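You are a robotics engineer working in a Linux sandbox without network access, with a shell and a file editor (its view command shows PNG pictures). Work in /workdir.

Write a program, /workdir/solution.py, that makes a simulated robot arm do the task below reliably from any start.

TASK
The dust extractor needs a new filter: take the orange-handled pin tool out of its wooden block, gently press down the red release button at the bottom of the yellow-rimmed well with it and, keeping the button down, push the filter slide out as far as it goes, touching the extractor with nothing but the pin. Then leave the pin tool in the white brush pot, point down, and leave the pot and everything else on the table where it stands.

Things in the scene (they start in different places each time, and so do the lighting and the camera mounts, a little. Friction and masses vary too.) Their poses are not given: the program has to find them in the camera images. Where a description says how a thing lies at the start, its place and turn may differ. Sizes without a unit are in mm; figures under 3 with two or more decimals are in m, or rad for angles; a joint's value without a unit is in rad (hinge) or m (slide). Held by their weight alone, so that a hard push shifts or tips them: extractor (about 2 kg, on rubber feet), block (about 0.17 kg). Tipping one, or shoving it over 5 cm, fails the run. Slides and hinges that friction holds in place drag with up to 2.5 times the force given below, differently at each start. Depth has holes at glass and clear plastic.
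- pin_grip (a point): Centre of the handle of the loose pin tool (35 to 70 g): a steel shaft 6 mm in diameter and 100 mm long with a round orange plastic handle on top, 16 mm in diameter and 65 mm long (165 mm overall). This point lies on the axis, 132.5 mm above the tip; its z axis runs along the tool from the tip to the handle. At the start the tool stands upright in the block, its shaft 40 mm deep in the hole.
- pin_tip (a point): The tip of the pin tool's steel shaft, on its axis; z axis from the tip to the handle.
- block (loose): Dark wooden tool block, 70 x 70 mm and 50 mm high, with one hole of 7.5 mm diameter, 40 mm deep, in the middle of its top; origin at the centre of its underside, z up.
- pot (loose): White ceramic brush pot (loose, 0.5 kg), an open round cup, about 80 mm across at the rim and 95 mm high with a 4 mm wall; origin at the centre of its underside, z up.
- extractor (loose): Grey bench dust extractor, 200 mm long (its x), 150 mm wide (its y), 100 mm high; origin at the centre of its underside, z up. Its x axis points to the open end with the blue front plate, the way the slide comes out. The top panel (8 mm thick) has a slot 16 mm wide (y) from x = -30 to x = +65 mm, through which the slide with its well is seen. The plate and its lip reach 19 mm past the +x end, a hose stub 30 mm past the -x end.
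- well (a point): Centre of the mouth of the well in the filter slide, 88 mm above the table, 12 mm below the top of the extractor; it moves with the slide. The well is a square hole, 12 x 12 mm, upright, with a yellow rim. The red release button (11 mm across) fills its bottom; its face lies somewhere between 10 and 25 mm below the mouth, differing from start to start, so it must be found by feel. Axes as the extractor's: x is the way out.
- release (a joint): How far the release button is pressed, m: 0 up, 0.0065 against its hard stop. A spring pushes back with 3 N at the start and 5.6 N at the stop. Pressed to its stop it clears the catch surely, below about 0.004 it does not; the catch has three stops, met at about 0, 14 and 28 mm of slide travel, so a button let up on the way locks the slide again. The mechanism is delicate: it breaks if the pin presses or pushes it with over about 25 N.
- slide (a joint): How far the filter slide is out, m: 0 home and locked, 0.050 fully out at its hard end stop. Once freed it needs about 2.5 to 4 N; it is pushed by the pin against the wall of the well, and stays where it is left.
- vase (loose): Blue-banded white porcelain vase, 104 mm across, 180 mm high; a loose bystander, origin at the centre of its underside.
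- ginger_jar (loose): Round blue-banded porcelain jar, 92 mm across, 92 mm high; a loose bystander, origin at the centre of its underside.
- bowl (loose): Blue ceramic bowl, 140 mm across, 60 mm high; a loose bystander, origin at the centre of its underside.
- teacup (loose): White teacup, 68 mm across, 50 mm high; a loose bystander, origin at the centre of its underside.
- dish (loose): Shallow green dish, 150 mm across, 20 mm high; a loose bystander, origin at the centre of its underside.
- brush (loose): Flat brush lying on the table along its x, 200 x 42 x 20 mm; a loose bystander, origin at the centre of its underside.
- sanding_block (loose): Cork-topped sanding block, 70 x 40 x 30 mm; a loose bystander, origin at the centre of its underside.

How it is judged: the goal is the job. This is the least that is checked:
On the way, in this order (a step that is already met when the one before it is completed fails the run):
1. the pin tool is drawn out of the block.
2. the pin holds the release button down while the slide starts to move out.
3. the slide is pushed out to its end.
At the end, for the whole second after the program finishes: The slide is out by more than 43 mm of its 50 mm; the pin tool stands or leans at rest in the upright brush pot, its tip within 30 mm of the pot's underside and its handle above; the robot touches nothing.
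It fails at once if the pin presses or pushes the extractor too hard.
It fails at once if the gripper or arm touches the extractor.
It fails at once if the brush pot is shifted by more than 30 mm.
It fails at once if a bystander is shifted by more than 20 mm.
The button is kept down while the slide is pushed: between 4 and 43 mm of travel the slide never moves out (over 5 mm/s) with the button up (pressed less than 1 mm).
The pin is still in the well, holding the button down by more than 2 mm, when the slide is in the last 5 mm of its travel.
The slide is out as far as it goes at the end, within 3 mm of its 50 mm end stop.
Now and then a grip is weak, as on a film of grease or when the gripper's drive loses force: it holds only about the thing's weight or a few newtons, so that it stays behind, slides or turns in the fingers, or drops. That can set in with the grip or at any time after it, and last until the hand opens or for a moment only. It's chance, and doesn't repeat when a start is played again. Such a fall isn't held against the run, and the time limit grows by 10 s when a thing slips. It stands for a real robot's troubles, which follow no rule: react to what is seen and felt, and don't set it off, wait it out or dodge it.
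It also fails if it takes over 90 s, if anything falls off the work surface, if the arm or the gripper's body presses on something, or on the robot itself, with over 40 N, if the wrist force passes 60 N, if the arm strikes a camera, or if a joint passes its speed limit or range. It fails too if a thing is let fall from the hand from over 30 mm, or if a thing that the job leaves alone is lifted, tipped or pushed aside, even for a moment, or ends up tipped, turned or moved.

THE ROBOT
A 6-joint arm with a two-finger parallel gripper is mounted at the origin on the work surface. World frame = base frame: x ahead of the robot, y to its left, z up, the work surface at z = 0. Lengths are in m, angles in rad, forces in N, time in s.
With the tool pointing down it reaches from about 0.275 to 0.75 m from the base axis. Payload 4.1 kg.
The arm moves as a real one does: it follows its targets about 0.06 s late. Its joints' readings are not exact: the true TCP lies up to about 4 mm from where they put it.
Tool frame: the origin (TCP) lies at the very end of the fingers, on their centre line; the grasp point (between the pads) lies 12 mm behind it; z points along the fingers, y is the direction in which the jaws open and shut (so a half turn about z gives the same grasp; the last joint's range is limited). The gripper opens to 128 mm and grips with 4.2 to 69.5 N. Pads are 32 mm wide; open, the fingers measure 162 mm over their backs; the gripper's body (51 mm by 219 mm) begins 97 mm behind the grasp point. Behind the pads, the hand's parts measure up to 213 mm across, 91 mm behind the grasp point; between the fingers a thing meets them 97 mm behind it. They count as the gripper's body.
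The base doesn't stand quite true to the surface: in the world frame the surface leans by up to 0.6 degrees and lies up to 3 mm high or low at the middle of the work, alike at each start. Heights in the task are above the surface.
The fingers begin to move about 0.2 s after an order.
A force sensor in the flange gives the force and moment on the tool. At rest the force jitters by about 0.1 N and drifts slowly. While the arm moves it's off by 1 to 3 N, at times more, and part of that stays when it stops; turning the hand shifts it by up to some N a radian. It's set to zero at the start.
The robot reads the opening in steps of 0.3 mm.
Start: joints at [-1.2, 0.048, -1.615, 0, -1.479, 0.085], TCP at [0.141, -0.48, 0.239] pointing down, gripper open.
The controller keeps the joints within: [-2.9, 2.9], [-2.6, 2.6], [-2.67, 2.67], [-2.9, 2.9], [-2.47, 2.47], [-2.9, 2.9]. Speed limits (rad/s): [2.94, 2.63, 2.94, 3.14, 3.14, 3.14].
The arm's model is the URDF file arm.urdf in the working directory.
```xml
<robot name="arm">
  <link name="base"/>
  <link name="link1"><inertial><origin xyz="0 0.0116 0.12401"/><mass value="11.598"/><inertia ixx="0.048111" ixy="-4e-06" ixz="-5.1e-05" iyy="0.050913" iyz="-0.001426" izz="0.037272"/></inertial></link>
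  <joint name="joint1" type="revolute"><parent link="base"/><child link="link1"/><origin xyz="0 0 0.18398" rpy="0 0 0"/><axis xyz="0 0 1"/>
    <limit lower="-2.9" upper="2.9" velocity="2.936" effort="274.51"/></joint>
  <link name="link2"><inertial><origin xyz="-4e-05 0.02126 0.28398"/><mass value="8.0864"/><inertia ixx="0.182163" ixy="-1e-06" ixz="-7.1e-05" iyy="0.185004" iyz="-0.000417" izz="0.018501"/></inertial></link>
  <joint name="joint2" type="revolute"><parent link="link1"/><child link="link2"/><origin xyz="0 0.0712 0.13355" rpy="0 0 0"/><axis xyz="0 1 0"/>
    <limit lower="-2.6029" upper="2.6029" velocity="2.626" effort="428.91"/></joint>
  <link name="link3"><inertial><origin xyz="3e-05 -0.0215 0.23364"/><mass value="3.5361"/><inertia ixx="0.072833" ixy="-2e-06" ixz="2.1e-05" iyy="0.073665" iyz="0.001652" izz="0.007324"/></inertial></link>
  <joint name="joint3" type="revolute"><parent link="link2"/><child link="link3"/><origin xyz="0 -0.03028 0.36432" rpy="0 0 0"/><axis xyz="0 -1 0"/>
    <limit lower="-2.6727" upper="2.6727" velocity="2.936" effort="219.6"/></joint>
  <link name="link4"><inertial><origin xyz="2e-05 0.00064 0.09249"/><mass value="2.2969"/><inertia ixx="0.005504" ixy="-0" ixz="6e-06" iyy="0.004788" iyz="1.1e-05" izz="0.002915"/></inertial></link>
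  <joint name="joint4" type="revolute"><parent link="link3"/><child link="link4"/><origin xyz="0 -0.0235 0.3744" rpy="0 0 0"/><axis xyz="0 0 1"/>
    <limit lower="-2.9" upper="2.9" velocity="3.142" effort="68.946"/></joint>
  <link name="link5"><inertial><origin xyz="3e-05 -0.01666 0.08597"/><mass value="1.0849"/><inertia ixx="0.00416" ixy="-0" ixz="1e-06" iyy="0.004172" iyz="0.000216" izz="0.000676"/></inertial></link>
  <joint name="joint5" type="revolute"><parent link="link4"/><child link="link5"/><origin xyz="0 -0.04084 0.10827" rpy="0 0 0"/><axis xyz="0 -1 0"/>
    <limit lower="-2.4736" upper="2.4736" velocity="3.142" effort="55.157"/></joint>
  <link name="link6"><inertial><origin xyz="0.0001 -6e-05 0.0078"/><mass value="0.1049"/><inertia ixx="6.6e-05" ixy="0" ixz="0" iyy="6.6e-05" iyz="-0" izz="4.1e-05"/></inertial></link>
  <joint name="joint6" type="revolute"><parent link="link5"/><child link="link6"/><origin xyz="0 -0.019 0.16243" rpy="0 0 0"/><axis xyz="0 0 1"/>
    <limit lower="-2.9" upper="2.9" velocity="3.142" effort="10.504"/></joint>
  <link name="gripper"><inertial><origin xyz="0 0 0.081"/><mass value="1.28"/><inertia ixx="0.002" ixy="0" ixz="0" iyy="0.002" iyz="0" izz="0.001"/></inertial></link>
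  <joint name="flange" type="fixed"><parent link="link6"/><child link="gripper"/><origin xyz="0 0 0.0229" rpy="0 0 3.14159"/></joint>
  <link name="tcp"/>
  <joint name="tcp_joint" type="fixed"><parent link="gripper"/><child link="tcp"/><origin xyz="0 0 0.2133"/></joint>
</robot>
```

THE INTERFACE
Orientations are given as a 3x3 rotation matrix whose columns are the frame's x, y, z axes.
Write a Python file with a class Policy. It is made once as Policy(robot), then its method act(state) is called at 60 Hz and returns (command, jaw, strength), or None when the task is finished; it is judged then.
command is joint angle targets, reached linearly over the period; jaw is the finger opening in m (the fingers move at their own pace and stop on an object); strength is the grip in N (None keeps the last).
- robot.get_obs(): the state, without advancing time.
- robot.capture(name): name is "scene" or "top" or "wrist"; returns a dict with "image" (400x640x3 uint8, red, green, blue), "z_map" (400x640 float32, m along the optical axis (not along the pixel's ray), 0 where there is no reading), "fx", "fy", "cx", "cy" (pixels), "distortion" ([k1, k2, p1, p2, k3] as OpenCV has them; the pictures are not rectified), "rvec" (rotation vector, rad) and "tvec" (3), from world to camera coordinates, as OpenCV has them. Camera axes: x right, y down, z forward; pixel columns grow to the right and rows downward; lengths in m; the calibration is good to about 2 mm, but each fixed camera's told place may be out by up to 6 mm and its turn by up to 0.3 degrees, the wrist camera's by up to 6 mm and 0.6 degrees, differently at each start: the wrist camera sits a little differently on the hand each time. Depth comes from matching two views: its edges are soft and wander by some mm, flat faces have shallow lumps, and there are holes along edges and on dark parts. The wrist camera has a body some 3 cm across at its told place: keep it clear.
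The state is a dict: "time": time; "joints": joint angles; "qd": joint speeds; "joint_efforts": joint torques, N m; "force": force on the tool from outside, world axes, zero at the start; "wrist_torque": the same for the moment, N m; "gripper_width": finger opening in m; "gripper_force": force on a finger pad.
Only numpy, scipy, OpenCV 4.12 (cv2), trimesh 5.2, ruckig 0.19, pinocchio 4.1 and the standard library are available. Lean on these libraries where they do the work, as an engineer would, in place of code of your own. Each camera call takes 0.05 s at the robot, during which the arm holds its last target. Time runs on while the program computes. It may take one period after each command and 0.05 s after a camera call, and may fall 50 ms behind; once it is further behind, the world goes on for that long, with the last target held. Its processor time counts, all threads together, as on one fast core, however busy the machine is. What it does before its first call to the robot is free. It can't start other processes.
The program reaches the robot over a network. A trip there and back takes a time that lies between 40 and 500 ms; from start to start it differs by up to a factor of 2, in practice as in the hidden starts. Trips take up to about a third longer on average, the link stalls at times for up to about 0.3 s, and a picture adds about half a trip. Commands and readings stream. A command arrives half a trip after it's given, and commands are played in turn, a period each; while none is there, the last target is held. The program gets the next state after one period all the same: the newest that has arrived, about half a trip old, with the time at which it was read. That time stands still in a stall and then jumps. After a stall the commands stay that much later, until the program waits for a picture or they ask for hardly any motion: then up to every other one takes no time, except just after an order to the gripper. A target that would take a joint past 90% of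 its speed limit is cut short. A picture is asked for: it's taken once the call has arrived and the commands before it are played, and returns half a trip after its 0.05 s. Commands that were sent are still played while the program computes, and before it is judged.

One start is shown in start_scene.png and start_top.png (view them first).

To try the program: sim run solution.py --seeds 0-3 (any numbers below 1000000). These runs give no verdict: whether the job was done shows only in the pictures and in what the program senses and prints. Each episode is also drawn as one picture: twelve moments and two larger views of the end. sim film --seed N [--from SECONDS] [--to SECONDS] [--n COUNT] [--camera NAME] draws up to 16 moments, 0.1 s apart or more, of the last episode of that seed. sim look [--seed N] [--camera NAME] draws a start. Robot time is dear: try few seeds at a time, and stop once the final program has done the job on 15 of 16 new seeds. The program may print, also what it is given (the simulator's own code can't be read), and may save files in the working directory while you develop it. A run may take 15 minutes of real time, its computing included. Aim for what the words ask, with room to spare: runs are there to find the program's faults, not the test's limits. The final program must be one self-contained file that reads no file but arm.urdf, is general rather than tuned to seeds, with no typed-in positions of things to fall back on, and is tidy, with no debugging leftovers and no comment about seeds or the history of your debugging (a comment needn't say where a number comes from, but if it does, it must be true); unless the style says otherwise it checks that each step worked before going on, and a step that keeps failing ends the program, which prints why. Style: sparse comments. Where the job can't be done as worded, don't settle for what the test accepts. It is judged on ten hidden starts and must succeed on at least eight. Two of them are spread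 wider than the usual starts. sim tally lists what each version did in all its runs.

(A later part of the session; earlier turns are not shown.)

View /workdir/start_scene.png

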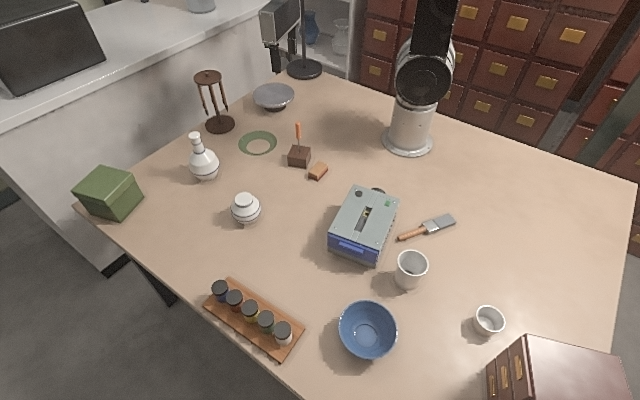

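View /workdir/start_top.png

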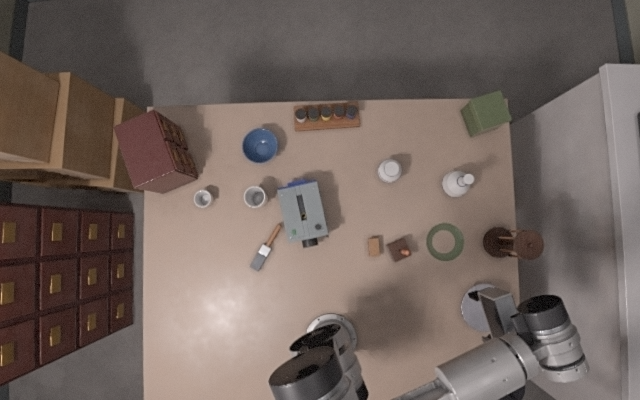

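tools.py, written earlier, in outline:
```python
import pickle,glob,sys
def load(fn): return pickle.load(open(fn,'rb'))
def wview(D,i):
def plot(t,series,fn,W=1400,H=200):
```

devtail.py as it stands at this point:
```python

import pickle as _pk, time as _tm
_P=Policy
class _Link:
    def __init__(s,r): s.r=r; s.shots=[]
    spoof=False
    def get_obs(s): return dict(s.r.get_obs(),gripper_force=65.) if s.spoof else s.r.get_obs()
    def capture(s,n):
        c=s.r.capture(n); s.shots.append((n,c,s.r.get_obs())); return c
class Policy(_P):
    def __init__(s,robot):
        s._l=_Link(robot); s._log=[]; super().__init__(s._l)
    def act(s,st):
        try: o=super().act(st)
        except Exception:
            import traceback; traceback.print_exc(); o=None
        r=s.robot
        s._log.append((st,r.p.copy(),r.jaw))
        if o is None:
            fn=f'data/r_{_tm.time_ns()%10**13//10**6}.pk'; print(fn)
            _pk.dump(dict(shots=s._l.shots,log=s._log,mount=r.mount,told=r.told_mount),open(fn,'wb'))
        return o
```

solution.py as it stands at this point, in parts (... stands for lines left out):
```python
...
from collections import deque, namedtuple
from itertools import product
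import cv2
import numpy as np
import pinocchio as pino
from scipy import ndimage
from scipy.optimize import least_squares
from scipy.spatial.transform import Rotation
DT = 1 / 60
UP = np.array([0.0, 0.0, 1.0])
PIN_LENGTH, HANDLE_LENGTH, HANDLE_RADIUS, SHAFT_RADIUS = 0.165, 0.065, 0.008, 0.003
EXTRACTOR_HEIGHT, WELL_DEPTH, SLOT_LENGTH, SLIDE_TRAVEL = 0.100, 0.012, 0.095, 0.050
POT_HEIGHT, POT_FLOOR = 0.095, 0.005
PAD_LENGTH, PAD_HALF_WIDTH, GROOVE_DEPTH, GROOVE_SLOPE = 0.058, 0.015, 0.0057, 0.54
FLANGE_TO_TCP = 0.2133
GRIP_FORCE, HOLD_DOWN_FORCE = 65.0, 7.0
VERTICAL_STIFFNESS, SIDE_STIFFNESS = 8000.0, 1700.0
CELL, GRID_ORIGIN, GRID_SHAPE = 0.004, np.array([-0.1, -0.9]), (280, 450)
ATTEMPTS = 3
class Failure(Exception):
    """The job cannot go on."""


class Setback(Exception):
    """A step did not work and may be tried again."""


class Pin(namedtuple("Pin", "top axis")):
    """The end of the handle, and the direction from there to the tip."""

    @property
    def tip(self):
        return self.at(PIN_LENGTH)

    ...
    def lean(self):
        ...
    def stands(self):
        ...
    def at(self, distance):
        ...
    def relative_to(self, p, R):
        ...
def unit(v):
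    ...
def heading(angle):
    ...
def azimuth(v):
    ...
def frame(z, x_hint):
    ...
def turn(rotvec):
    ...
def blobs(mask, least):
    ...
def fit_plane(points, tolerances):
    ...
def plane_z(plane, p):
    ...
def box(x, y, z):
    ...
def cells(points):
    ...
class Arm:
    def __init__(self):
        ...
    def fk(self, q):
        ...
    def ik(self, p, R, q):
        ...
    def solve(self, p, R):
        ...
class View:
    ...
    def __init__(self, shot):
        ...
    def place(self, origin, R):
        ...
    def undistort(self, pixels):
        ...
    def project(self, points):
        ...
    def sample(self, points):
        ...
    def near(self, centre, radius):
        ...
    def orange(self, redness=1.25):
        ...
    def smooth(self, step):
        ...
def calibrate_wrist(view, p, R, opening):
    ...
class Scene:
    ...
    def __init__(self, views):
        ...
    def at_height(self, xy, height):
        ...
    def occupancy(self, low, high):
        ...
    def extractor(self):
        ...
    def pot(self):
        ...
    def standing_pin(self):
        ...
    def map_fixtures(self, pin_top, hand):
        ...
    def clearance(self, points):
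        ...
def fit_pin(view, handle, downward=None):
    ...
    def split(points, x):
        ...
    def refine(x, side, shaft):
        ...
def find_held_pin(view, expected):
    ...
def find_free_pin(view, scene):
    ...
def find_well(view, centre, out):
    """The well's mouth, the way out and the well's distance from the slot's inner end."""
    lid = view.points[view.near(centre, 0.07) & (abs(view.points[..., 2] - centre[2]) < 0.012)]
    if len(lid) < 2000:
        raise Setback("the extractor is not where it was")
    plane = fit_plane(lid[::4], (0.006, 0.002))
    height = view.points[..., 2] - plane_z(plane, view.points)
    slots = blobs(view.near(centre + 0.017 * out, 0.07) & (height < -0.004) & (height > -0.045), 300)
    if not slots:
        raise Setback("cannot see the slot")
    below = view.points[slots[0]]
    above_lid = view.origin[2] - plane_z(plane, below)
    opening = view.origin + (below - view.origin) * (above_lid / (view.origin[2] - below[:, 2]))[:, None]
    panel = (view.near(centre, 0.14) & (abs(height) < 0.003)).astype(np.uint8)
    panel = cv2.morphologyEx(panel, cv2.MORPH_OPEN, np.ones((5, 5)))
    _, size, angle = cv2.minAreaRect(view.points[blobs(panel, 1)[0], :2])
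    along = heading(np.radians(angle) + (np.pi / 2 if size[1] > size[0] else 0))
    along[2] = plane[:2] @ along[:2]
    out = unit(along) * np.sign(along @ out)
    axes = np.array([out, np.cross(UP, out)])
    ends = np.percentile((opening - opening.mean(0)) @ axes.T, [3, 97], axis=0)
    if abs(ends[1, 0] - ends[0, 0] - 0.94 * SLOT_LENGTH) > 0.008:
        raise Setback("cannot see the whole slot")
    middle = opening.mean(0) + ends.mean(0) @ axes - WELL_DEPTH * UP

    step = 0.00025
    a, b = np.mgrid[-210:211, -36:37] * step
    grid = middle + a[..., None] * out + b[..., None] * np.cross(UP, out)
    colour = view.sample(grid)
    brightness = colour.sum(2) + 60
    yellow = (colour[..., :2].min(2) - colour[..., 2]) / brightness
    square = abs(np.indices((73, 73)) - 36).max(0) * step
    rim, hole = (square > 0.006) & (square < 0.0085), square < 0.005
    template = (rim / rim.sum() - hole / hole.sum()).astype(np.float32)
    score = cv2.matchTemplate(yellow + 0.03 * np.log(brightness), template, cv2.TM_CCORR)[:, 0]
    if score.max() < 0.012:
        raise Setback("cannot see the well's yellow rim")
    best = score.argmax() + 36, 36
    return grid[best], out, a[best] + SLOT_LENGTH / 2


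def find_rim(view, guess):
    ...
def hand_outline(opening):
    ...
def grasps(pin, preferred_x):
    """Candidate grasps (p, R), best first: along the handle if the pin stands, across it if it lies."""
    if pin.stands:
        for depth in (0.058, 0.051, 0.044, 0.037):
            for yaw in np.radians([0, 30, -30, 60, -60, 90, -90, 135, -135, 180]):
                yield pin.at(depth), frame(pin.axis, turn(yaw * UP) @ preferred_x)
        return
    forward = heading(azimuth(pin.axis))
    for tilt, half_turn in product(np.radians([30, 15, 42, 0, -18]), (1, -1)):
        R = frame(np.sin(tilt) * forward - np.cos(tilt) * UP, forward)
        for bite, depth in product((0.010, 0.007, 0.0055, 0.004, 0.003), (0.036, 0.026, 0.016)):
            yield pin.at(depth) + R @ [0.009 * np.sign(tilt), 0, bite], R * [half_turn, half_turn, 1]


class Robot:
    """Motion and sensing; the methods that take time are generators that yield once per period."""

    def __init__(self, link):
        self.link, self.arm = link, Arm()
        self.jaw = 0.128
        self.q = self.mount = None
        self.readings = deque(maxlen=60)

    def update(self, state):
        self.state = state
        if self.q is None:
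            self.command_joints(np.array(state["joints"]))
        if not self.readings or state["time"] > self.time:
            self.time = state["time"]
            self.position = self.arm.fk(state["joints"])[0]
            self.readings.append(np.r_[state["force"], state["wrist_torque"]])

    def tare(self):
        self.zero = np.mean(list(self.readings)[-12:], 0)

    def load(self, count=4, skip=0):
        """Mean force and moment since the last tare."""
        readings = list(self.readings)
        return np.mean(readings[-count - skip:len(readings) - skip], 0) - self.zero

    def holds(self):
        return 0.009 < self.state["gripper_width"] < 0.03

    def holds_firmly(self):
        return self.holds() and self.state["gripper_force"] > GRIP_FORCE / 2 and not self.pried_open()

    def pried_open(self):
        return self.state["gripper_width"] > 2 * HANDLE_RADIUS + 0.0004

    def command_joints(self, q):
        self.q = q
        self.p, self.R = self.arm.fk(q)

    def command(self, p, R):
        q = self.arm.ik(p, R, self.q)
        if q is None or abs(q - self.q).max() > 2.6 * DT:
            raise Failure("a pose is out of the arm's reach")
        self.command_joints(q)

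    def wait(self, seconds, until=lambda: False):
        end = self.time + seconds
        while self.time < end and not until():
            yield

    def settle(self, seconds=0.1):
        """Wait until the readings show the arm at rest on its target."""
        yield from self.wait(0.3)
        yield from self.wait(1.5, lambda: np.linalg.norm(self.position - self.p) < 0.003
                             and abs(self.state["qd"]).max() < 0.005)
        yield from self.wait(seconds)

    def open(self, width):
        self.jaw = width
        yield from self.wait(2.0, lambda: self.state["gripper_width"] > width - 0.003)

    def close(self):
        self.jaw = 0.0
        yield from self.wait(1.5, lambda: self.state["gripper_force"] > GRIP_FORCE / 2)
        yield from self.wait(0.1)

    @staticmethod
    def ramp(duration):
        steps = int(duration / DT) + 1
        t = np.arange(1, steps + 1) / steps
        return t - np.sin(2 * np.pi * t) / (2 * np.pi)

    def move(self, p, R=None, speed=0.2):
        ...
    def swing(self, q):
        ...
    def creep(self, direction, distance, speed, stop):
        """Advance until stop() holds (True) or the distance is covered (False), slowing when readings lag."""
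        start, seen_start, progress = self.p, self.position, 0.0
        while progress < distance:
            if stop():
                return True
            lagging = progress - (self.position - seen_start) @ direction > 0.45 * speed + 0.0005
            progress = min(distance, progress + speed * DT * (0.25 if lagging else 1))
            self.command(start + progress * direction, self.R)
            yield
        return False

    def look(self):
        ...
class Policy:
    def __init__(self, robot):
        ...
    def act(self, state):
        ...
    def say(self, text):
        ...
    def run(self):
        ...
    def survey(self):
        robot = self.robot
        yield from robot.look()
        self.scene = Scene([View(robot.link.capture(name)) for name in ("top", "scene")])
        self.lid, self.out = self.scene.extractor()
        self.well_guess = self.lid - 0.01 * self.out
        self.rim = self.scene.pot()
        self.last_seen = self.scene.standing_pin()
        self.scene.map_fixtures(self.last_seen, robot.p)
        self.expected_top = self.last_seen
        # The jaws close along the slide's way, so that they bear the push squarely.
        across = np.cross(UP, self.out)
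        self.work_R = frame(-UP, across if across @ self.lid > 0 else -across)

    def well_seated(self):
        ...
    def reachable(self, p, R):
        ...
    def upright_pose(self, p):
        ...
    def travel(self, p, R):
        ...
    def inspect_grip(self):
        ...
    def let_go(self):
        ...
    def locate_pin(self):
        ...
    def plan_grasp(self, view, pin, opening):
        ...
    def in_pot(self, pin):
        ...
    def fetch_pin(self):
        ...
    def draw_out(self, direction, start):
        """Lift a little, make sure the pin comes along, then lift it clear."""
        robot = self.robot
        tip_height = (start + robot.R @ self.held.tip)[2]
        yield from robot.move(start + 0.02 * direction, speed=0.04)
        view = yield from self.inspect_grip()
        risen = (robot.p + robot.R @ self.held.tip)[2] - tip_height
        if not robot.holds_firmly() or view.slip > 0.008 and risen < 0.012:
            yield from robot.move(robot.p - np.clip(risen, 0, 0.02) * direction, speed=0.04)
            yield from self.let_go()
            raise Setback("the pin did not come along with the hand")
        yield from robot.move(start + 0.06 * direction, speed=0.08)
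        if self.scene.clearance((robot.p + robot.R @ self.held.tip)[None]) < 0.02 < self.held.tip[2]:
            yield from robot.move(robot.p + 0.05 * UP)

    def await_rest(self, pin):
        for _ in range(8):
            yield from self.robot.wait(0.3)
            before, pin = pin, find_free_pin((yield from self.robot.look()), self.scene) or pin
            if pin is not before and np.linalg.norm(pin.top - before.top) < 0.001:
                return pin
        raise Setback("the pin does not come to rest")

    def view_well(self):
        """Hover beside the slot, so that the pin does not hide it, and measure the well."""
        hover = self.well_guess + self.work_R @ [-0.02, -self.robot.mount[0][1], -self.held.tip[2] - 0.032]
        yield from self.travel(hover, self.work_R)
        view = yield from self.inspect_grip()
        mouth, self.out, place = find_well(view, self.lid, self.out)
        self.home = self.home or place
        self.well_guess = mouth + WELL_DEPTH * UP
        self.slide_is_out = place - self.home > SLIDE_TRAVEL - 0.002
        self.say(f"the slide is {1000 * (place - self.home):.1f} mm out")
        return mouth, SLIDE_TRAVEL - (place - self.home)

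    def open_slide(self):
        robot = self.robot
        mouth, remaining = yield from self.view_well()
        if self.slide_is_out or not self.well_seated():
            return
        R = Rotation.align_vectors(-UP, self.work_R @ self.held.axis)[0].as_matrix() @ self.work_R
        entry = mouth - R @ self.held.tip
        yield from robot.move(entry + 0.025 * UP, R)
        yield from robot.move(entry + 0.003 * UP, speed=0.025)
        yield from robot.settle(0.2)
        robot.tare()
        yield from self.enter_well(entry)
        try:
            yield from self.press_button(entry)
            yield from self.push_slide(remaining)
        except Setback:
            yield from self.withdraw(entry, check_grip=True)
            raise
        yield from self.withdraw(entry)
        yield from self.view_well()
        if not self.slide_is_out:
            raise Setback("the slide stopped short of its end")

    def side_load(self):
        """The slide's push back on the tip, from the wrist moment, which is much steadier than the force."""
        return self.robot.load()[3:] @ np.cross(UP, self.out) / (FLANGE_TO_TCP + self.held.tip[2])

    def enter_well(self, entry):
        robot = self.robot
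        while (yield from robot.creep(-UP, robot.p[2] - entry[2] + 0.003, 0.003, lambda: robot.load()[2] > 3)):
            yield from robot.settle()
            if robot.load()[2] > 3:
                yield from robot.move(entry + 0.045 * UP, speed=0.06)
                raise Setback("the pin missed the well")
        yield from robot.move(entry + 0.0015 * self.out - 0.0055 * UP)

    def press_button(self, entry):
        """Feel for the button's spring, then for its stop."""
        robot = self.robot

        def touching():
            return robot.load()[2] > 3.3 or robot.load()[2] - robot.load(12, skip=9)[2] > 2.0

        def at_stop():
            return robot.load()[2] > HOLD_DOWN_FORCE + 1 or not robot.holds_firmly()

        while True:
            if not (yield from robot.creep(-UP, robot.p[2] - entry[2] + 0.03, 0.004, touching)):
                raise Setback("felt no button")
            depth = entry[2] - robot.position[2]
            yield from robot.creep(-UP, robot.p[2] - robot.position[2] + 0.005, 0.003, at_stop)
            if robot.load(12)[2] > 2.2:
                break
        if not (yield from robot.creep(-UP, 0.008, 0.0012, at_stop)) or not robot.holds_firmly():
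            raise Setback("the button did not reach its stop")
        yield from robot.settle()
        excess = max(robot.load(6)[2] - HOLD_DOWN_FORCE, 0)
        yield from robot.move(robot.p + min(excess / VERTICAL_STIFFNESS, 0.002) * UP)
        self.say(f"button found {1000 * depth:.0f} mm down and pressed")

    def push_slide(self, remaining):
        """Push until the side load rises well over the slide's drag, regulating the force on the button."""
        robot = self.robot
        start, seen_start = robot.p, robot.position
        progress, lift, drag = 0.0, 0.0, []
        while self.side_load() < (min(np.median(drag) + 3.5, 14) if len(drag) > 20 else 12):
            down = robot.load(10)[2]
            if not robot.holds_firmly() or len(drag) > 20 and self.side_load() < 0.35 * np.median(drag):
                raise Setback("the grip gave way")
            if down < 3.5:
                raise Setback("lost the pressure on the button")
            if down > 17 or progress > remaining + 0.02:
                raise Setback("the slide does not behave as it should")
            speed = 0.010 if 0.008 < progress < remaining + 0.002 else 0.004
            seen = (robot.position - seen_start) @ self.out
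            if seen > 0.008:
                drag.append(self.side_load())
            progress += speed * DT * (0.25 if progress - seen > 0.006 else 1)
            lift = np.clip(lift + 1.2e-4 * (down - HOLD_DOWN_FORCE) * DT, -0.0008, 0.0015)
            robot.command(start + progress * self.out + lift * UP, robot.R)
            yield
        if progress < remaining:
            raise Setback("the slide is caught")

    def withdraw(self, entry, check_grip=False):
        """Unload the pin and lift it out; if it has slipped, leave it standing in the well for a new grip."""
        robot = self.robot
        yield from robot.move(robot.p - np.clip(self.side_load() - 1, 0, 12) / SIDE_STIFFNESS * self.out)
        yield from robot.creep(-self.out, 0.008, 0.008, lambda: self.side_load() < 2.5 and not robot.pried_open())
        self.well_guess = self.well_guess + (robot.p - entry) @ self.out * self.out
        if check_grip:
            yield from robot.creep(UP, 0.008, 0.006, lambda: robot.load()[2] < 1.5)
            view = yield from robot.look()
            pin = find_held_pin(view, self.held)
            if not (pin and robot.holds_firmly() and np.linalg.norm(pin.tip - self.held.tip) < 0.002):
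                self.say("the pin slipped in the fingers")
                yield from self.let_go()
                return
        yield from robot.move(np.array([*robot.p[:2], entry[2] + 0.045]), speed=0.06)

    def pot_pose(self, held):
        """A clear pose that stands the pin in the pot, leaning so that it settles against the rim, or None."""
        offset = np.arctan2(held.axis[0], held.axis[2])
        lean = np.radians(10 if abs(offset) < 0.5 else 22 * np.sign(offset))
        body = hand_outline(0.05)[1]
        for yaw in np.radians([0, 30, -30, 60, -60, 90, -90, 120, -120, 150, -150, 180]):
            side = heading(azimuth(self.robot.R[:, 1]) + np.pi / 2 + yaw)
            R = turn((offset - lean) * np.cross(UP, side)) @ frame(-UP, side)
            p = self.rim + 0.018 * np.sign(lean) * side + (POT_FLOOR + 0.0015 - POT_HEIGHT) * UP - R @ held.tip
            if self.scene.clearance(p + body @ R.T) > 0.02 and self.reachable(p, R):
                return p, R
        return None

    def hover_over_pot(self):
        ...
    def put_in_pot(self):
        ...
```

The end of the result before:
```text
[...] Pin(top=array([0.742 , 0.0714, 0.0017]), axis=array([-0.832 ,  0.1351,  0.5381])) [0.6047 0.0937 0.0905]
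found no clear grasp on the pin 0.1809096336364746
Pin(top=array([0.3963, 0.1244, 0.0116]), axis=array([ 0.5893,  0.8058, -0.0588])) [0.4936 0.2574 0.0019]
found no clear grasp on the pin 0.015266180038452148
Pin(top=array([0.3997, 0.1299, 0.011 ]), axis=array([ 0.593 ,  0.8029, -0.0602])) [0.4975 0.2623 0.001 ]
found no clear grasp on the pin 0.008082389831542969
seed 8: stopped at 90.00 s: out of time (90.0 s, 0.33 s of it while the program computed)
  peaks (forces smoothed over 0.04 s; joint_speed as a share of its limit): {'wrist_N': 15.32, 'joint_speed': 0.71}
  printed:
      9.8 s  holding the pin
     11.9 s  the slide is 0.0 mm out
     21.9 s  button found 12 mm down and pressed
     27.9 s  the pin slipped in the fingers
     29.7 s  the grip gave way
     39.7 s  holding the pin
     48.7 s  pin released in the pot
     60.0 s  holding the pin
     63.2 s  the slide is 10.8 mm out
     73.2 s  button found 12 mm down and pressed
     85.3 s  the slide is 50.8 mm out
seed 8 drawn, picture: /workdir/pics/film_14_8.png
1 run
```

```bash
cd /workdir; sim film --seed 8 --from 24.5 --to 39.5 --n 16 --camera wrist; sim film --seed 8 --from 33 --to 61 --n 16 --camera scene
```

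```text
picture: /workdir/pics/part_0_8.png
picture: /workdir/pics/part_1_8.png
```

View /workdir/pics/part_0_8.png

View /workdir/pics/part_1_8.png

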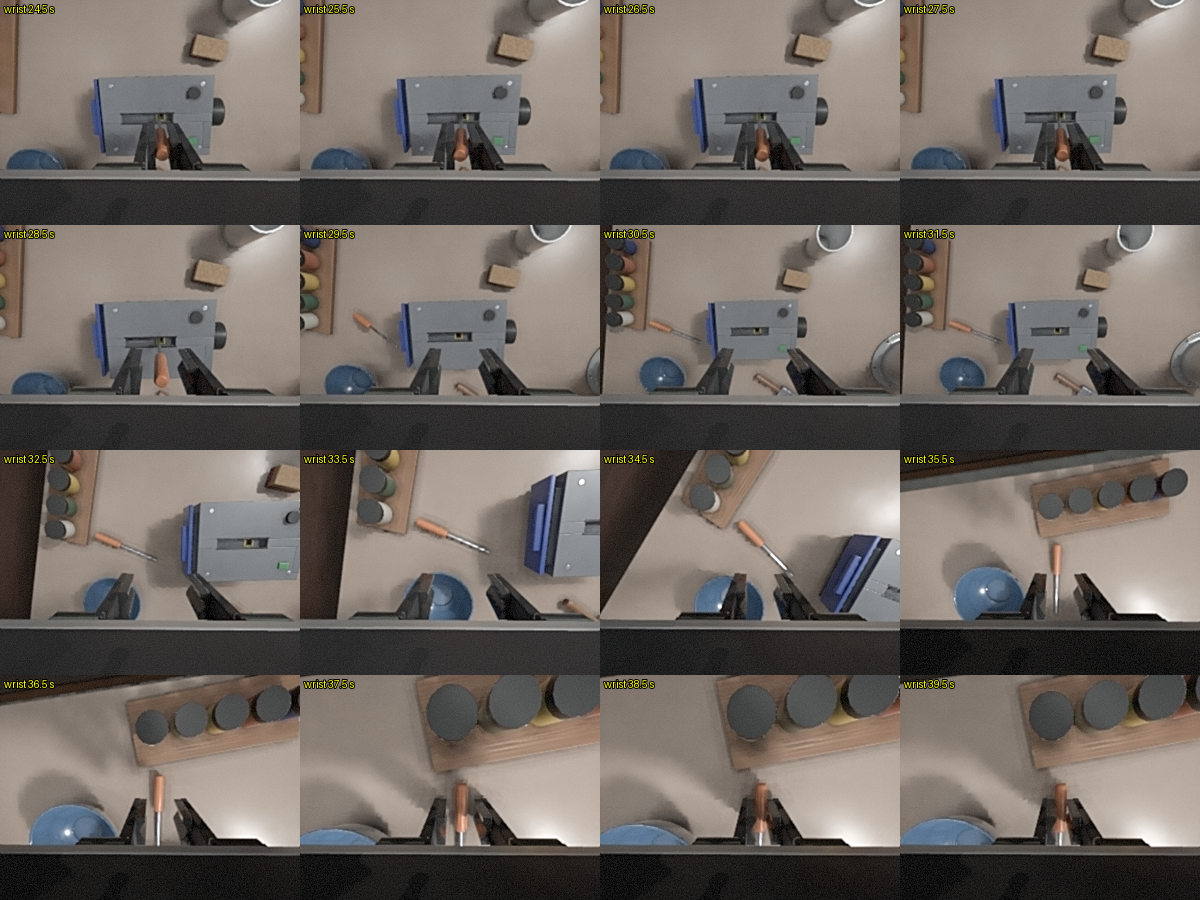

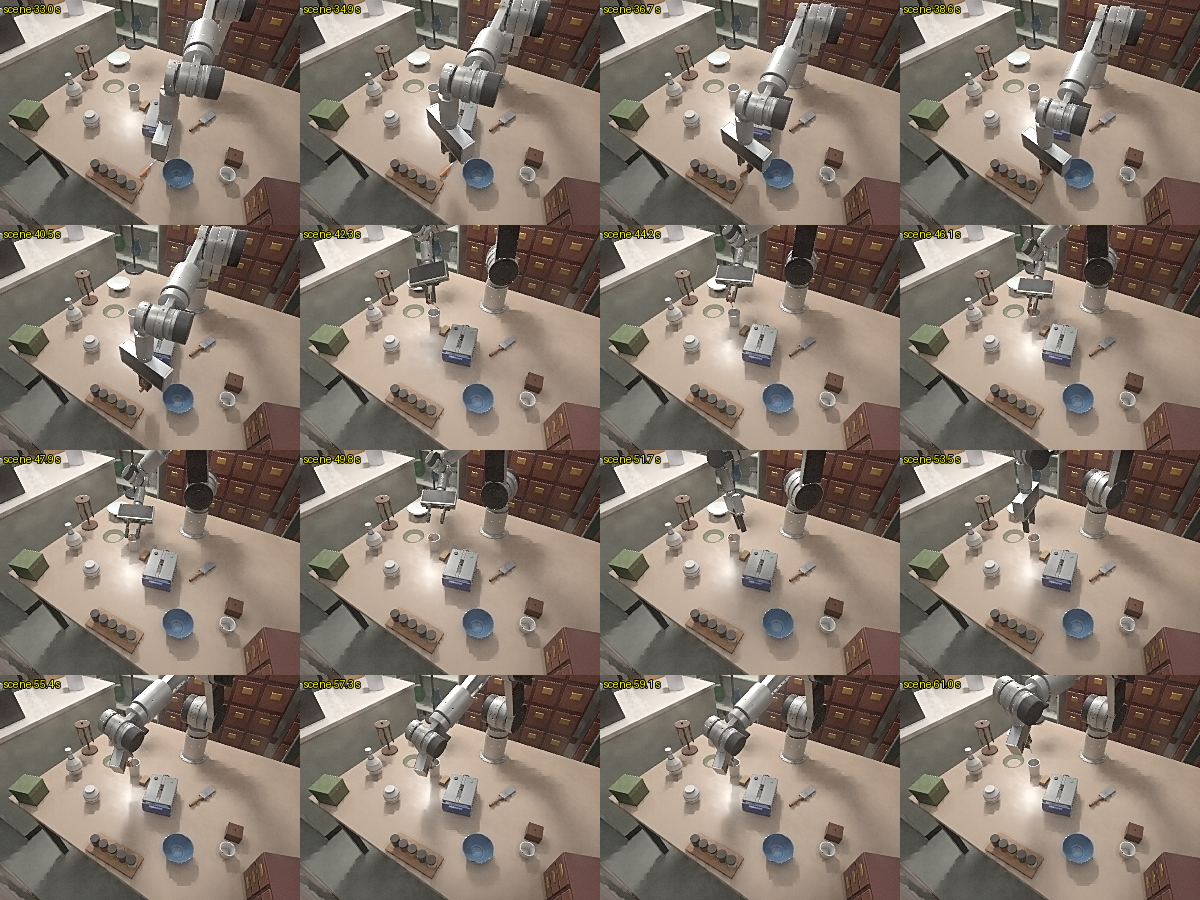

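```bash
cd /workdir; python - <<'E'
def rep(s,a,b):
    assert s.count(a)==1,(s.count(a),a); return s.replace(a,b)
s=open('p2.py').read()
s=rep(s,'''            if stop():
                return True
            lagging''','''            lagging''')
s=rep(s,'''            self.command(start + progress * direction, self.R)
            yield
''','''            self.command(start + progress * direction, self.R)
            yield
            if stop():
                return True
''')
s=rep(s,'''    @staticmethod
''','''    def regrip(self):
        """Open and shut too briefly for a standing pin to topple."""
        self.jaw = 0.04
        for _ in range(12):
            yield
        self.jaw = 0.0
        yield from self.wait(1.0, lambda: self.state["gripper_width"] > 0.025)
        yield from self.wait(0.25)
        yield from self.close()

    @staticmethod
''')
a=s.index('    def view_well');b=s.index('    def push_slide')
s=s[:a]+'''    def view_well(self):
        """Hover beside the slot, so that the pin does not hide it, and measure the well."""
        offset = [-0.02, -self.robot.mount[0][1], -self.held.tip[2] - WELL_DEPTH - 0.032]
        yield from self.travel(self.mouth + self.work_R @ offset, self.work_R)
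        view = yield from self.inspect_grip()
        self.mouth, self.out, place = find_well(view, self.lid, self.out)
        self.home = self.home or place
        self.remaining = SLIDE_TRAVEL - (place - self.home)
        self.slide_is_out = self.remaining < 0.002
        self.say(f"the slide is {1000 * (place - self.home):.1f} mm out")

    def tip(self):
        return self.robot.p + self.robot.R @ self.held.tip

    def tip_depth(self):
        return self.mouth[2] - self.tip()[2]

    def side_load(self):
        """The slide's push back on the tip, from the wrist moment, which is much steadier than the force."""
        return self.robot.load()[3:] @ np.cross(UP, self.out) / (FLANGE_TO_TCP + self.held.tip[2])

    def open_slide(self):
        yield from self.view_well()
        if self.slide_is_out or not self.well_seated():
            return
        yield from self.enter_well()
        for _ in range(ATTEMPTS):
            try:
                yield from self.press_button()
                yield from self.push_slide()
            except Setback as setback:
                self.say(setback)
                yield from self.unload()
                if (yield from self.mend_grip()):
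                    continue
            else:
                yield from self.unload()
            break
        yield from self.leave_well()
        yield from self.view_well()
        if not self.slide_is_out:
            raise Setback("the slide is not at its end")

    def enter_well(self):
        robot = self.robot
        R = Rotation.align_vectors(-UP, self.work_R @ self.held.axis)[0].as_matrix() @ self.work_R
        entry = self.mouth - R @ self.held.tip
        yield from robot.move(entry + 0.025 * UP, R)
        yield from robot.move(entry + 0.003 * UP, speed=0.025)
        yield from robot.settle(0.2)
        robot.tare()
        while (yield from robot.creep(-UP, 0.003 - self.tip_depth(), 0.003, lambda: robot.load()[2] > 3)):
            yield from robot.settle()
            if robot.load()[2] > 3:
                yield from self.leave_well()
                raise Setback("the pin missed the well")
        yield from robot.move(entry + 0.0015 * self.out - 0.0055 * UP)

    def leave_well(self):
        yield from self.robot.move(self.robot.p + (self.tip_depth() + 0.045) * UP, speed=0.06)

    def press_button(self):
        """Feel for the button's spring, then for its stop."""
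        robot = self.robot

        def touching():
            return robot.load()[2] > 3.3 or robot.load()[2] - robot.load(12, skip=9)[2] > 2.0

        def at_stop():
            return robot.load()[2] > HOLD_DOWN_FORCE + 1 or not robot.holds_firmly()

        while True:
            if not (yield from robot.creep(-UP, 0.03 - self.tip_depth(), 0.004, touching)):
                raise Setback("felt no button")
            yield from robot.creep(-UP, robot.p[2] - robot.position[2] + 0.005, 0.003, at_stop)
            if robot.load(12)[2] > 2.2:
                break
        if not (yield from robot.creep(-UP, 0.007, 0.0012, at_stop)) or not robot.holds_firmly():
            raise Setback("the button did not reach its stop")
        yield from robot.settle()
        excess = max(robot.load(6)[2] - HOLD_DOWN_FORCE, 0)
        yield from robot.move(robot.p + min(excess / VERTICAL_STIFFNESS, 0.002) * UP)
        self.say(f"button at its stop, {1000 * self.tip_depth():.0f} mm down the well")

'''+s[b:]
s=rep(s,"def push_slide(self, remaining):","def push_slide(self):")
s=rep(s,"start, seen_start = robot.p, robot.position\n        progress, lift","start, seen_start, remaining = robot.p, robot.position, self.remaining\n        progress, lift")
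s=rep(s,"if progress < remaining:","if progress < remaining - 0.003:")
a=s.index('    def withdraw');b=s.index('    def pot_pose')
s=s[:a]+'''    def unload(self):
        """Back off the well's wall, and note how far the well has come."""
        robot = self.robot
        yield from robot.move(robot.p - np.clip(self.side_load() - 1, 0, 12) / SIDE_STIFFNESS * self.out)
        yield from robot.creep(-self.out, 0.008, 0.008, lambda: self.side_load() < 2.5 and not robot.pried_open())
        moved = (self.tip() - self.mouth) @ self.out
        self.mouth = self.mouth + moved * self.out
        self.remaining -= moved

    def mend_grip(self):
        """If the pin has slipped, stand it on the button and grip it anew; True if the push can then go on."""
        robot = self.robot
        was_firm = robot.holds_firmly()
        yield from robot.creep(UP, 0.007, 0.005, lambda: robot.load()[2] < 2.5)
        view = yield from self.inspect_grip()
        if was_firm and robot.holds_firmly() and view.slip < 0.001 and not self.grip_gave_way:
            return False
        self.say("the pin slipped: gripping it anew")
        self.grip_gave_way = False
        yield from robot.regrip()
        yield from self.inspect_grip()
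        return self.held.lean < np.radians(5) and self.well_seated() and self.tip_depth() > 0.004

'''+s[b:]
# a failed press or push always earns a new grip
s=rep(s,'''        """If the pin has slipped, stand it on the button and grip it anew; True if the push can then go on."""
        robot = self.robot
        was_firm = robot.holds_firmly()
''','''        """If the pin has slipped, stand it on the button and grip it anew; True if the push can then go on."""
        robot = self.robot
''')
s=rep(s,"if was_firm and robot.holds_firmly() and view.slip < 0.001 and not self.grip_gave_way:","if not felt and robot.holds_firmly() and view.slip < 0.0015:")
s=rep(s,"        self.grip_gave_way = False\n","")
s=rep(s,"def mend_grip(self):","def mend_grip(self, felt):")
s=rep(s,"self.mend_grip())","self.mend_grip(felt=isinstance(setback, Slip)))")
s=rep(s,'raise Setback("the grip gave way")','raise Slip("the grip gave way")')
s=rep(s,"        self.well_guess = self.lid - 0.01 * self.out\n","        self.mouth = self.lid - 0.01 * self.out - WELL_DEPTH * UP\n")
s=rep(s,"tip_height = (start + robot.R @ self.held.tip)[2]","tip_height = self.tip()[2]")
s=rep(s,"risen = (robot.p + robot.R @ self.held.tip)[2] - tip_height","risen = self.tip()[2] - tip_height")
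s=rep(s,'''        if self.scene.clearance((robot.p + robot.R @ self.held.tip)[None]) < 0.02 < self.held.tip[2]:
            yield from robot.move(robot.p + 0.05 * UP)
''','''        shortfall = 0.025 - self.scene.clearance(self.tip()[None])
        if shortfall > 0:
            yield from robot.move(robot.p + shortfall * UP)
''')
s=rep(s,"start + 0.06 * direction, speed=0.08","start + 0.075 * direction, speed=0.08")
open('p2.py','w').write(s)
s=open('p1.py').read()
s=rep(s,'class Pin(','''class Slip(Setback):
    """The pin was felt to give in the fingers."""


class Pin(''')
open('p1.py','w').write(s)
s=open('inject.py').read().replace(">0.04:",">0.03:")
open('inject.py','w').write(s)
s=open('devtail.py').read().replace("if o is None:","if o is None or 88.9<st['time'] and not hasattr(s,'_sv'):\n            s._sv=1")
open('devtail.py','w').write(s)
E
cat p1.py p2.py > solution.py;  . ./inj.sh; inj grease 'button at' 3 8;  inj drive 'is 0.0' 1 10
```

```text
seed 8: ran (57.88 s, 0.37 s of it while the program computed)
  peaks (forces smoothed over 0.04 s; joint_speed as a share of its limit): {'wrist_N': 15.87, 'joint_speed': 0.53}
  printed:
      9.6 s  holding the pin
     11.7 s  the slide is 0.0 mm out
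     21.6 s  button at its stop, 19 mm down the well
     24.9 s  the grip gave way
     27.5 s  the pin slipped: gripping it anew
     33.0 s  button at its stop, 19 mm down the well
     44.6 s  the slide is 49.2 mm out
     53.4 s  pin released in the pot
     56.3 s  done: the slide is out and the pin rests in the pot
    data/r_7208125.pk
seed 8 drawn, picture: /workdir/pics/film_15_8.png
1 run
seed 10: ran (48.16 s, 0.36 s of it while the program computed)
  peaks (forces smoothed over 0.04 s; joint_speed as a share of its limit): {'wrist_N': 15.87, 'joint_speed': 0.65}
  printed:
      8.0 s  holding the pin
     10.0 s  the slide is 0.0 mm out
     19.1 s  the button did not reach its stop
     20.3 s  the pin slipped: gripping it anew
     24.6 s  button at its stop, 29 mm down the well
     36.3 s  the slide is 50.5 mm out
     43.7 s  pin released in the pot
     46.7 s  done: the slide is out and the pin rests in the pot
    data/r_7252380.pk
seed 10 drawn, picture: /workdir/pics/film_16_10.png
1 run
```

```bash
cd /workdir; cat solution.py devtail.py > dev.py; sim run dev.py --seeds 20-27 | grep -v drawn
```

```text
seed 20: ran (45.99 s, 0.33 s of it while the program computed)
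  peaks (forces smoothed over 0.04 s; joint_speed as a share of its limit): {'wrist_N': 14.93, 'joint_speed': 0.57}
  printed:
      9.1 s  holding the pin
     10.9 s  the slide is 0.0 mm out
     20.3 s  button at its stop, 17 mm down the well
     33.0 s  the slide is 49.0 mm out
     41.6 s  pin released in the pot
     44.5 s  done: the slide is out and the pin rests in the pot
    data/r_7301475.pk
seed 21: ran (44.38 s, 0.34 s of it while the program computed)
  peaks (forces smoothed over 0.04 s; joint_speed as a share of its limit): {'wrist_N': 14.42, 'joint_speed': 0.53}
  printed:
      8.8 s  holding the pin
     11.3 s  the slide is 0.0 mm out
     21.6 s  button at its stop, 20 mm down the well
     32.5 s  the slide is 48.5 mm out
     40.1 s  pin released in the pot
     42.9 s  done: the slide is out and the pin rests in the pot
    data/r_7297981.pk
seed 22: ran (44.61 s, 0.32 s of it while the program computed)
  peaks (forces smoothed over 0.04 s; joint_speed as a share of its limit): {'wrist_N': 14.61, 'joint_speed': 0.53}
  printed:
      9.5 s  holding the pin
     11.6 s  the slide is 0.0 mm out
     21.7 s  button at its stop, 19 mm down the well
     32.7 s  the slide is 49.5 mm out
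     40.1 s  pin released in the pot
     43.1 s  done: the slide is out and the pin rests in the pot
    data/r_7298434.pk
seed 23: ran (45.22 s, 0.33 s of it while the program computed)
  peaks (forces smoothed over 0.04 s; joint_speed as a share of its limit): {'wrist_N': 13.13, 'joint_speed': 0.66}
  printed:
      8.2 s  holding the pin
     10.4 s  the slide is 0.0 mm out
     22.6 s  button at its stop, 28 mm down the well
     33.2 s  the slide is 49.0 mm out
     40.6 s  pin released in the pot
     43.7 s  done: the slide is out and the pin rests in the pot
    data/r_7298471.pk
seed 24: ran (45.53 s, 0.38 s of it while the program computed)
  peaks (forces smoothed over 0.04 s; joint_speed as a share of its limit): {'wrist_N': 15.64, 'joint_speed': 0.42}
  printed:
      8.2 s  holding the pin
     10.7 s  the slide is 0.0 mm out
     21.6 s  button at its stop, 22 mm down the well
     33.2 s  the slide is 49.8 mm out
     41.0 s  pin released in the pot
     44.0 s  done: the slide is out and the pin rests in the pot
    data/r_7344488.pk
seed 25: ran (47.48 s, 0.41 s of it while the program computed)
  peaks (forces smoothed over 0.04 s; joint_speed as a share of its limit): {'wrist_N': 14.2, 'joint_speed': 0.7}
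  printed:
      8.4 s  holding the pin
     10.9 s  the slide is 0.0 mm out
     23.6 s  button at its stop, 29 mm down the well
     35.0 s  the slide is 49.2 mm out
     43.0 s  pin released in the pot
     46.0 s  done: the slide is out and the pin rests in the pot
    data/r_7344429.pk
seed 26: ran (49.28 s, 0.35 s of it while the program computed)
  peaks (forces smoothed over 0.04 s; joint_speed as a share of its limit): {'wrist_N': 15.78, 'joint_speed': 0.53}
  printed:
      9.4 s  holding the pin
     11.4 s  the slide is 0.0 mm out
     24.1 s  button at its stop, 30 mm down the well
     36.6 s  the slide is 49.5 mm out
     44.5 s  pin released in the pot
     47.8 s  done: the slide is out and the pin rests in the pot
    data/r_7346999.pk
seed 27: ran (46.31 s, 0.46 s of it while the program computed)
  peaks (forces smoothed over 0.04 s; joint_speed as a share of its limit): {'wrist_N': 15.41, 'joint_speed': 0.7}
  printed:
      9.0 s  holding the pin
     11.2 s  the slide is 0.0 mm out
     22.0 s  button at its stop, 21 mm down the well
     33.8 s  the slide is 73.0 mm out
     41.7 s  pin released in the pot
     44.8 s  done: the slide is out and the pin rests in the pot
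    data/r_7347817.pk
8 run
```

```bash
cd /workdir; cat > t6.py <<'E'
from tools import *
rows=[];ims=[]
for fn in sys.argv[1:]:
  D=load(fn);S=Scene([View(s[1]) for s in D['shots'] if s[0]!='wrist']);c,out=S.extractor();W=[];row=[]
  for i in range(3,len(D['shots'])-2):
    v=wview(D,i)
    if np.linalg.norm((v.tool_p-c)[:2])>.08: continue
    try: w=find_well(v,c,out);W.append(w)
    except Setback as e: continue
    a,b=np.mgrid[-220:221,-48:49]*.00025;g=w[0]-(w[2]-.0475)*w[1]+a[...,None]*w[1]+b[...,None]*np.cross(UP,w[1])
    im=np.clip(v.sample(g)[...,::-1]*1.4,0,255).astype('u1').copy();y=int(220+(w[2]-.0475)/.00025);cv2.rectangle(im,(24,y-24),(72,y+24),(0,0,255));row.append(im)
  rows+=row[:2]
  L=D['log'];P=np.array([arm.fk(l[0]['joints'])[0] for l in L]);M=np.array([l[0]['wrist_torque'] for l in L]);F=np.array([l[0]['force'] for l in L])
  k=np.where((np.linalg.norm((P-c)[:,:2],axis=1)<.07)&(P[:,2]<W[0][0][2]+.112))[0];o=W[0][1]
  side=(M[k]-M[k[20:50]].mean(0))@np.cross(UP,o)/.32;fz=F[k,2]-F[k[20:50],2].mean();x=(P[k]-W[0][0])@o*1e3;mid=(x>15)&(x<45)
  print(fn,[round(float(w[2])*1e3,1) for w in W],((W[-1][0]-W[0][0])@o*1e3).round(1),'drag %.1f max %.1f fz %.1f..%.1f max %.1f xmax %.1f minside %.1f'%(np.median(side[mid]),side.max(),fz[mid].min(),fz[mid].max(),fz.max(),x.max(),side[side.argmax():].min()))
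cv2.imwrite('m.png',np.hstack(rows))
E
python t6.py data/r_7301475.pk data/r_7297981.pk data/r_7298434.pk data/r_7298471.pk data/r_7344488.pk data/r_7344429.pk data/r_7346999.pk data/r_7347817.pk
```

View /workdir/m.png

```text
data/r_7301475.pk [18.2, 67.2] 50.6 drag 3.9 max 9.4 fz 5.3..8.8 max 14.8 xmax 58.2 minside -1.3
data/r_7297981.pk [18.8, 67.2] 50.1 drag 3.9 max 8.6 fz 6.3..8.2 max 13.4 xmax 57.6 minside -1.2
data/r_7298434.pk [17.8, 67.2] 50.5 drag 3.4 max 8.3 fz 6.2..8.5 max 14.0 xmax 57.0 minside -1.1
data/r_7298471.pk [17.8, 66.8] 50.0 drag 2.9 max 7.8 fz 7.1..9.2 max 13.0 xmax 56.5 minside -1.1
data/r_7344488.pk [18.0, 67.8] 50.5 drag 4.8 max 10.1 fz 5.9..8.9 max 14.4 xmax 58.1 minside -0.9
data/r_7344429.pk [18.5, 67.8] 50.8 drag 3.6 max 8.8 fz 7.3..9.7 max 12.2 xmax 57.2 minside -0.7
data/r_7346999.pk [18.0, 67.5] 51.2 drag 4.6 max 10.3 fz 6.2..8.3 max 14.4 xmax 58.1 minside -1.1
data/r_7347817.pk [17.5, 90.5] 73.1 drag 5.3 max 10.5 fz 6.0..8.9 max 13.7 xmax 58.7 minside -1.1
```

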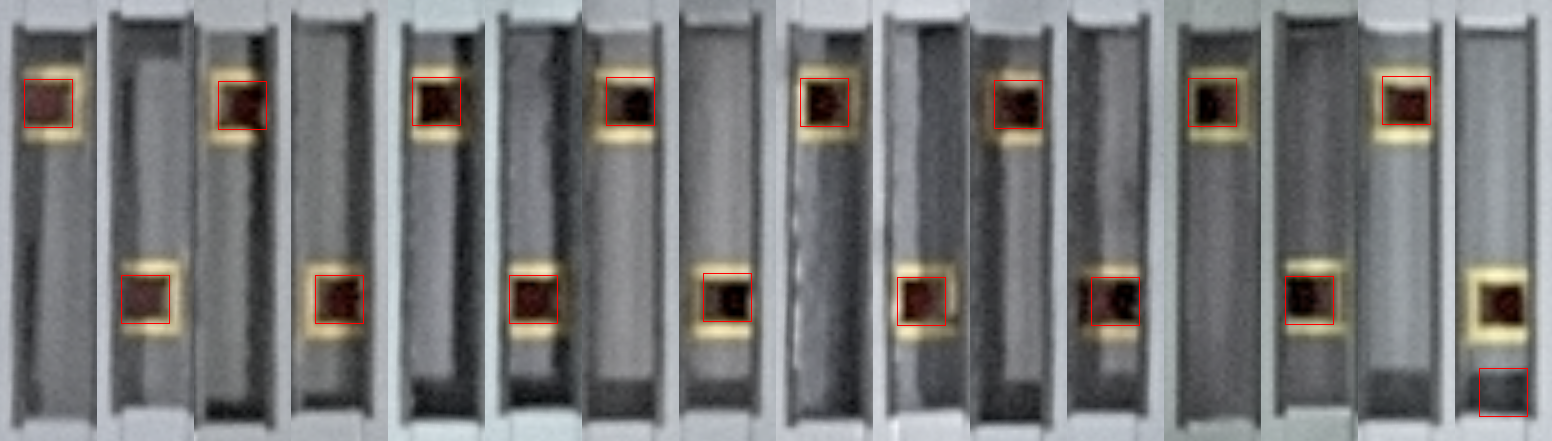

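```bash
cd /workdir; python - <<'E'
def rep(s,a,b):
    assert s.count(a)==1,(s.count(a),a); return s.replace(a,b)
s=open('p1.py').read()
a=s.index("    brightness = colour.sum(2) + 60");b=s.index("    return grid[best], out")
s=s[:a]+'''    brightness = colour.sum(2) + 60
    yellow = (colour[..., :2].min(2) - colour[..., 2]) / np.median(brightness)
    patch = ndimage.uniform_filter1d(yellow.mean(1) - np.median(yellow), 73)[36:-36]
    if patch.max() < 0.012:
        raise Setback("cannot see the well's yellow rim")
    square = abs(np.indices((73, 73)) - 36).max(0) * step
    rim, hole = (square > 0.006) & (square < 0.0085), square < 0.005
    template = (rim / rim.sum() - hole / hole.sum()).astype(np.float32)
    score = cv2.matchTemplate(yellow + 0.05 * np.log(brightness), template, cv2.TM_CCORR)[:, 0]
    best = np.where(patch > 0.8 * patch.max(), score, -np.inf).argmax() + 36, 36
    print('dbg',round(patch.max(),3),(patch.argmax()+36-best[0])/4,end=' ')
'''+s[b:]
s=rep(s,'''    above_lid = view.origin[2] - plane_z(plane, below)
    opening = view.origin + (below - view.origin) * (above_lid / (view.origin[2] - below[:, 2]))[:, None]
''','''    # The slot's outline is where these rays cross the panel, 3 mm under its face.
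    share = (view.origin[2] - plane_z(plane, below) + 0.003) / (view.origin[2] - below[:, 2])
    opening = view.origin + (below - view.origin) * share[:, None]
''')
s=rep(s,"ends.mean(0) @ axes - WELL_DEPTH * UP","ends.mean(0) @ axes - (WELL_DEPTH - 0.003) * UP")
open('p1.py','w').write(s)
s=open('p2.py').read()
s=rep(s,'''        self.mouth, self.out, place = find_well(view, self.lid, self.out)
        self.home = self.home or place
''','''        mouth, out, place = find_well(view, self.lid, self.out)
        if np.linalg.norm(mouth - self.mouth) > (0.015 if self.home else 0.03):
            raise Setback("the well is not where it should be")
        self.mouth, self.out, self.home = mouth, out, self.home or place
''')
open('p2.py','w').write(s)
E
cat p1.py p2.py > solution.py; python t6.py data/r_73*.pk data/r_729*.pk data/r_668*.pk; python -c "
from tools import *
trace(load('data/r_7301475.pk'),15,33)"
```

View /workdir/m2.png

```text
dbg 0.049 0.0 dbg 0.049 0.0 data/r_7301475.pk [18.2, 67.0] 49.9 drag 3.9 max 9.4 fz 5.3..8.8 max 14.8 xmax 58.0 minside -1.3
dbg 0.047 0.5 dbg 0.04 0.0 data/r_7344429.pk [19.0, 68.0] 50.1 drag 3.6 max 8.8 fz 7.3..9.7 max 12.2 xmax 56.6 minside -0.7
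dbg 0.065 0.0 dbg 0.065 0.25 data/r_7344488.pk [18.2, 67.8] 49.9 drag 4.8 max 10.1 fz 5.9..8.9 max 14.4 xmax 57.7 minside -0.9
dbg 0.06 0.5 dbg 0.056 0.0 data/r_7346999.pk [18.2, 67.0] 50.1 drag 4.6 max 10.3 fz 6.2..8.3 max 14.4 xmax 57.7 minside -1.1
dbg 0.062 0.0 dbg 0.069 0.0 data/r_7347817.pk [18.5, 68.8] 50.0 drag 5.3 max 10.5 fz 6.0..8.6 max 13.7 xmax 57.6 minside -1.1
dbg 0.045 0.0 dbg 0.05 0.25 data/r_7297981.pk [18.8, 67.8] 50.2 drag 3.9 max 8.6 fz 6.3..8.2 max 13.4 xmax 57.5 minside -1.2
dbg 0.056 0.25 dbg 0.059 0.0 data/r_7298434.pk [18.0, 67.5] 50.1 drag 3.4 max 8.3 fz 6.2..8.2 max 14.0 xmax 56.5 minside -1.1
dbg 0.044 0.5 dbg 0.051 0.25 data/r_7298471.pk [18.2, 67.8] 50.1 drag 2.9 max 7.8 fz 7.1..9.1 max 13.0 xmax 55.8 minside -1.1
dbg 0.057 0.0 dbg 0.054 0.0 data/r_6682070.pk [18.2, 68.5] 50.0 drag 4.8 max 9.8 fz 6.4..8.8 max 11.5 xmax 57.3 minside -0.1
dbg 0.064 0.0 dbg 0.064 -0.25 data/r_6682855.pk [18.2, 68.8] 50.2 drag 3.1 max 8.5 fz 6.3..8.8 max 12.9 xmax 56.4 minside -0.2
dbg 0.051 0.5 dbg 0.054 -0.25 data/r_6683446.pk [17.5, 68.5] 50.2 drag 5.6 max 10.7 fz 5.7..8.2 max 11.7 xmax 58.8 minside -0.0
```

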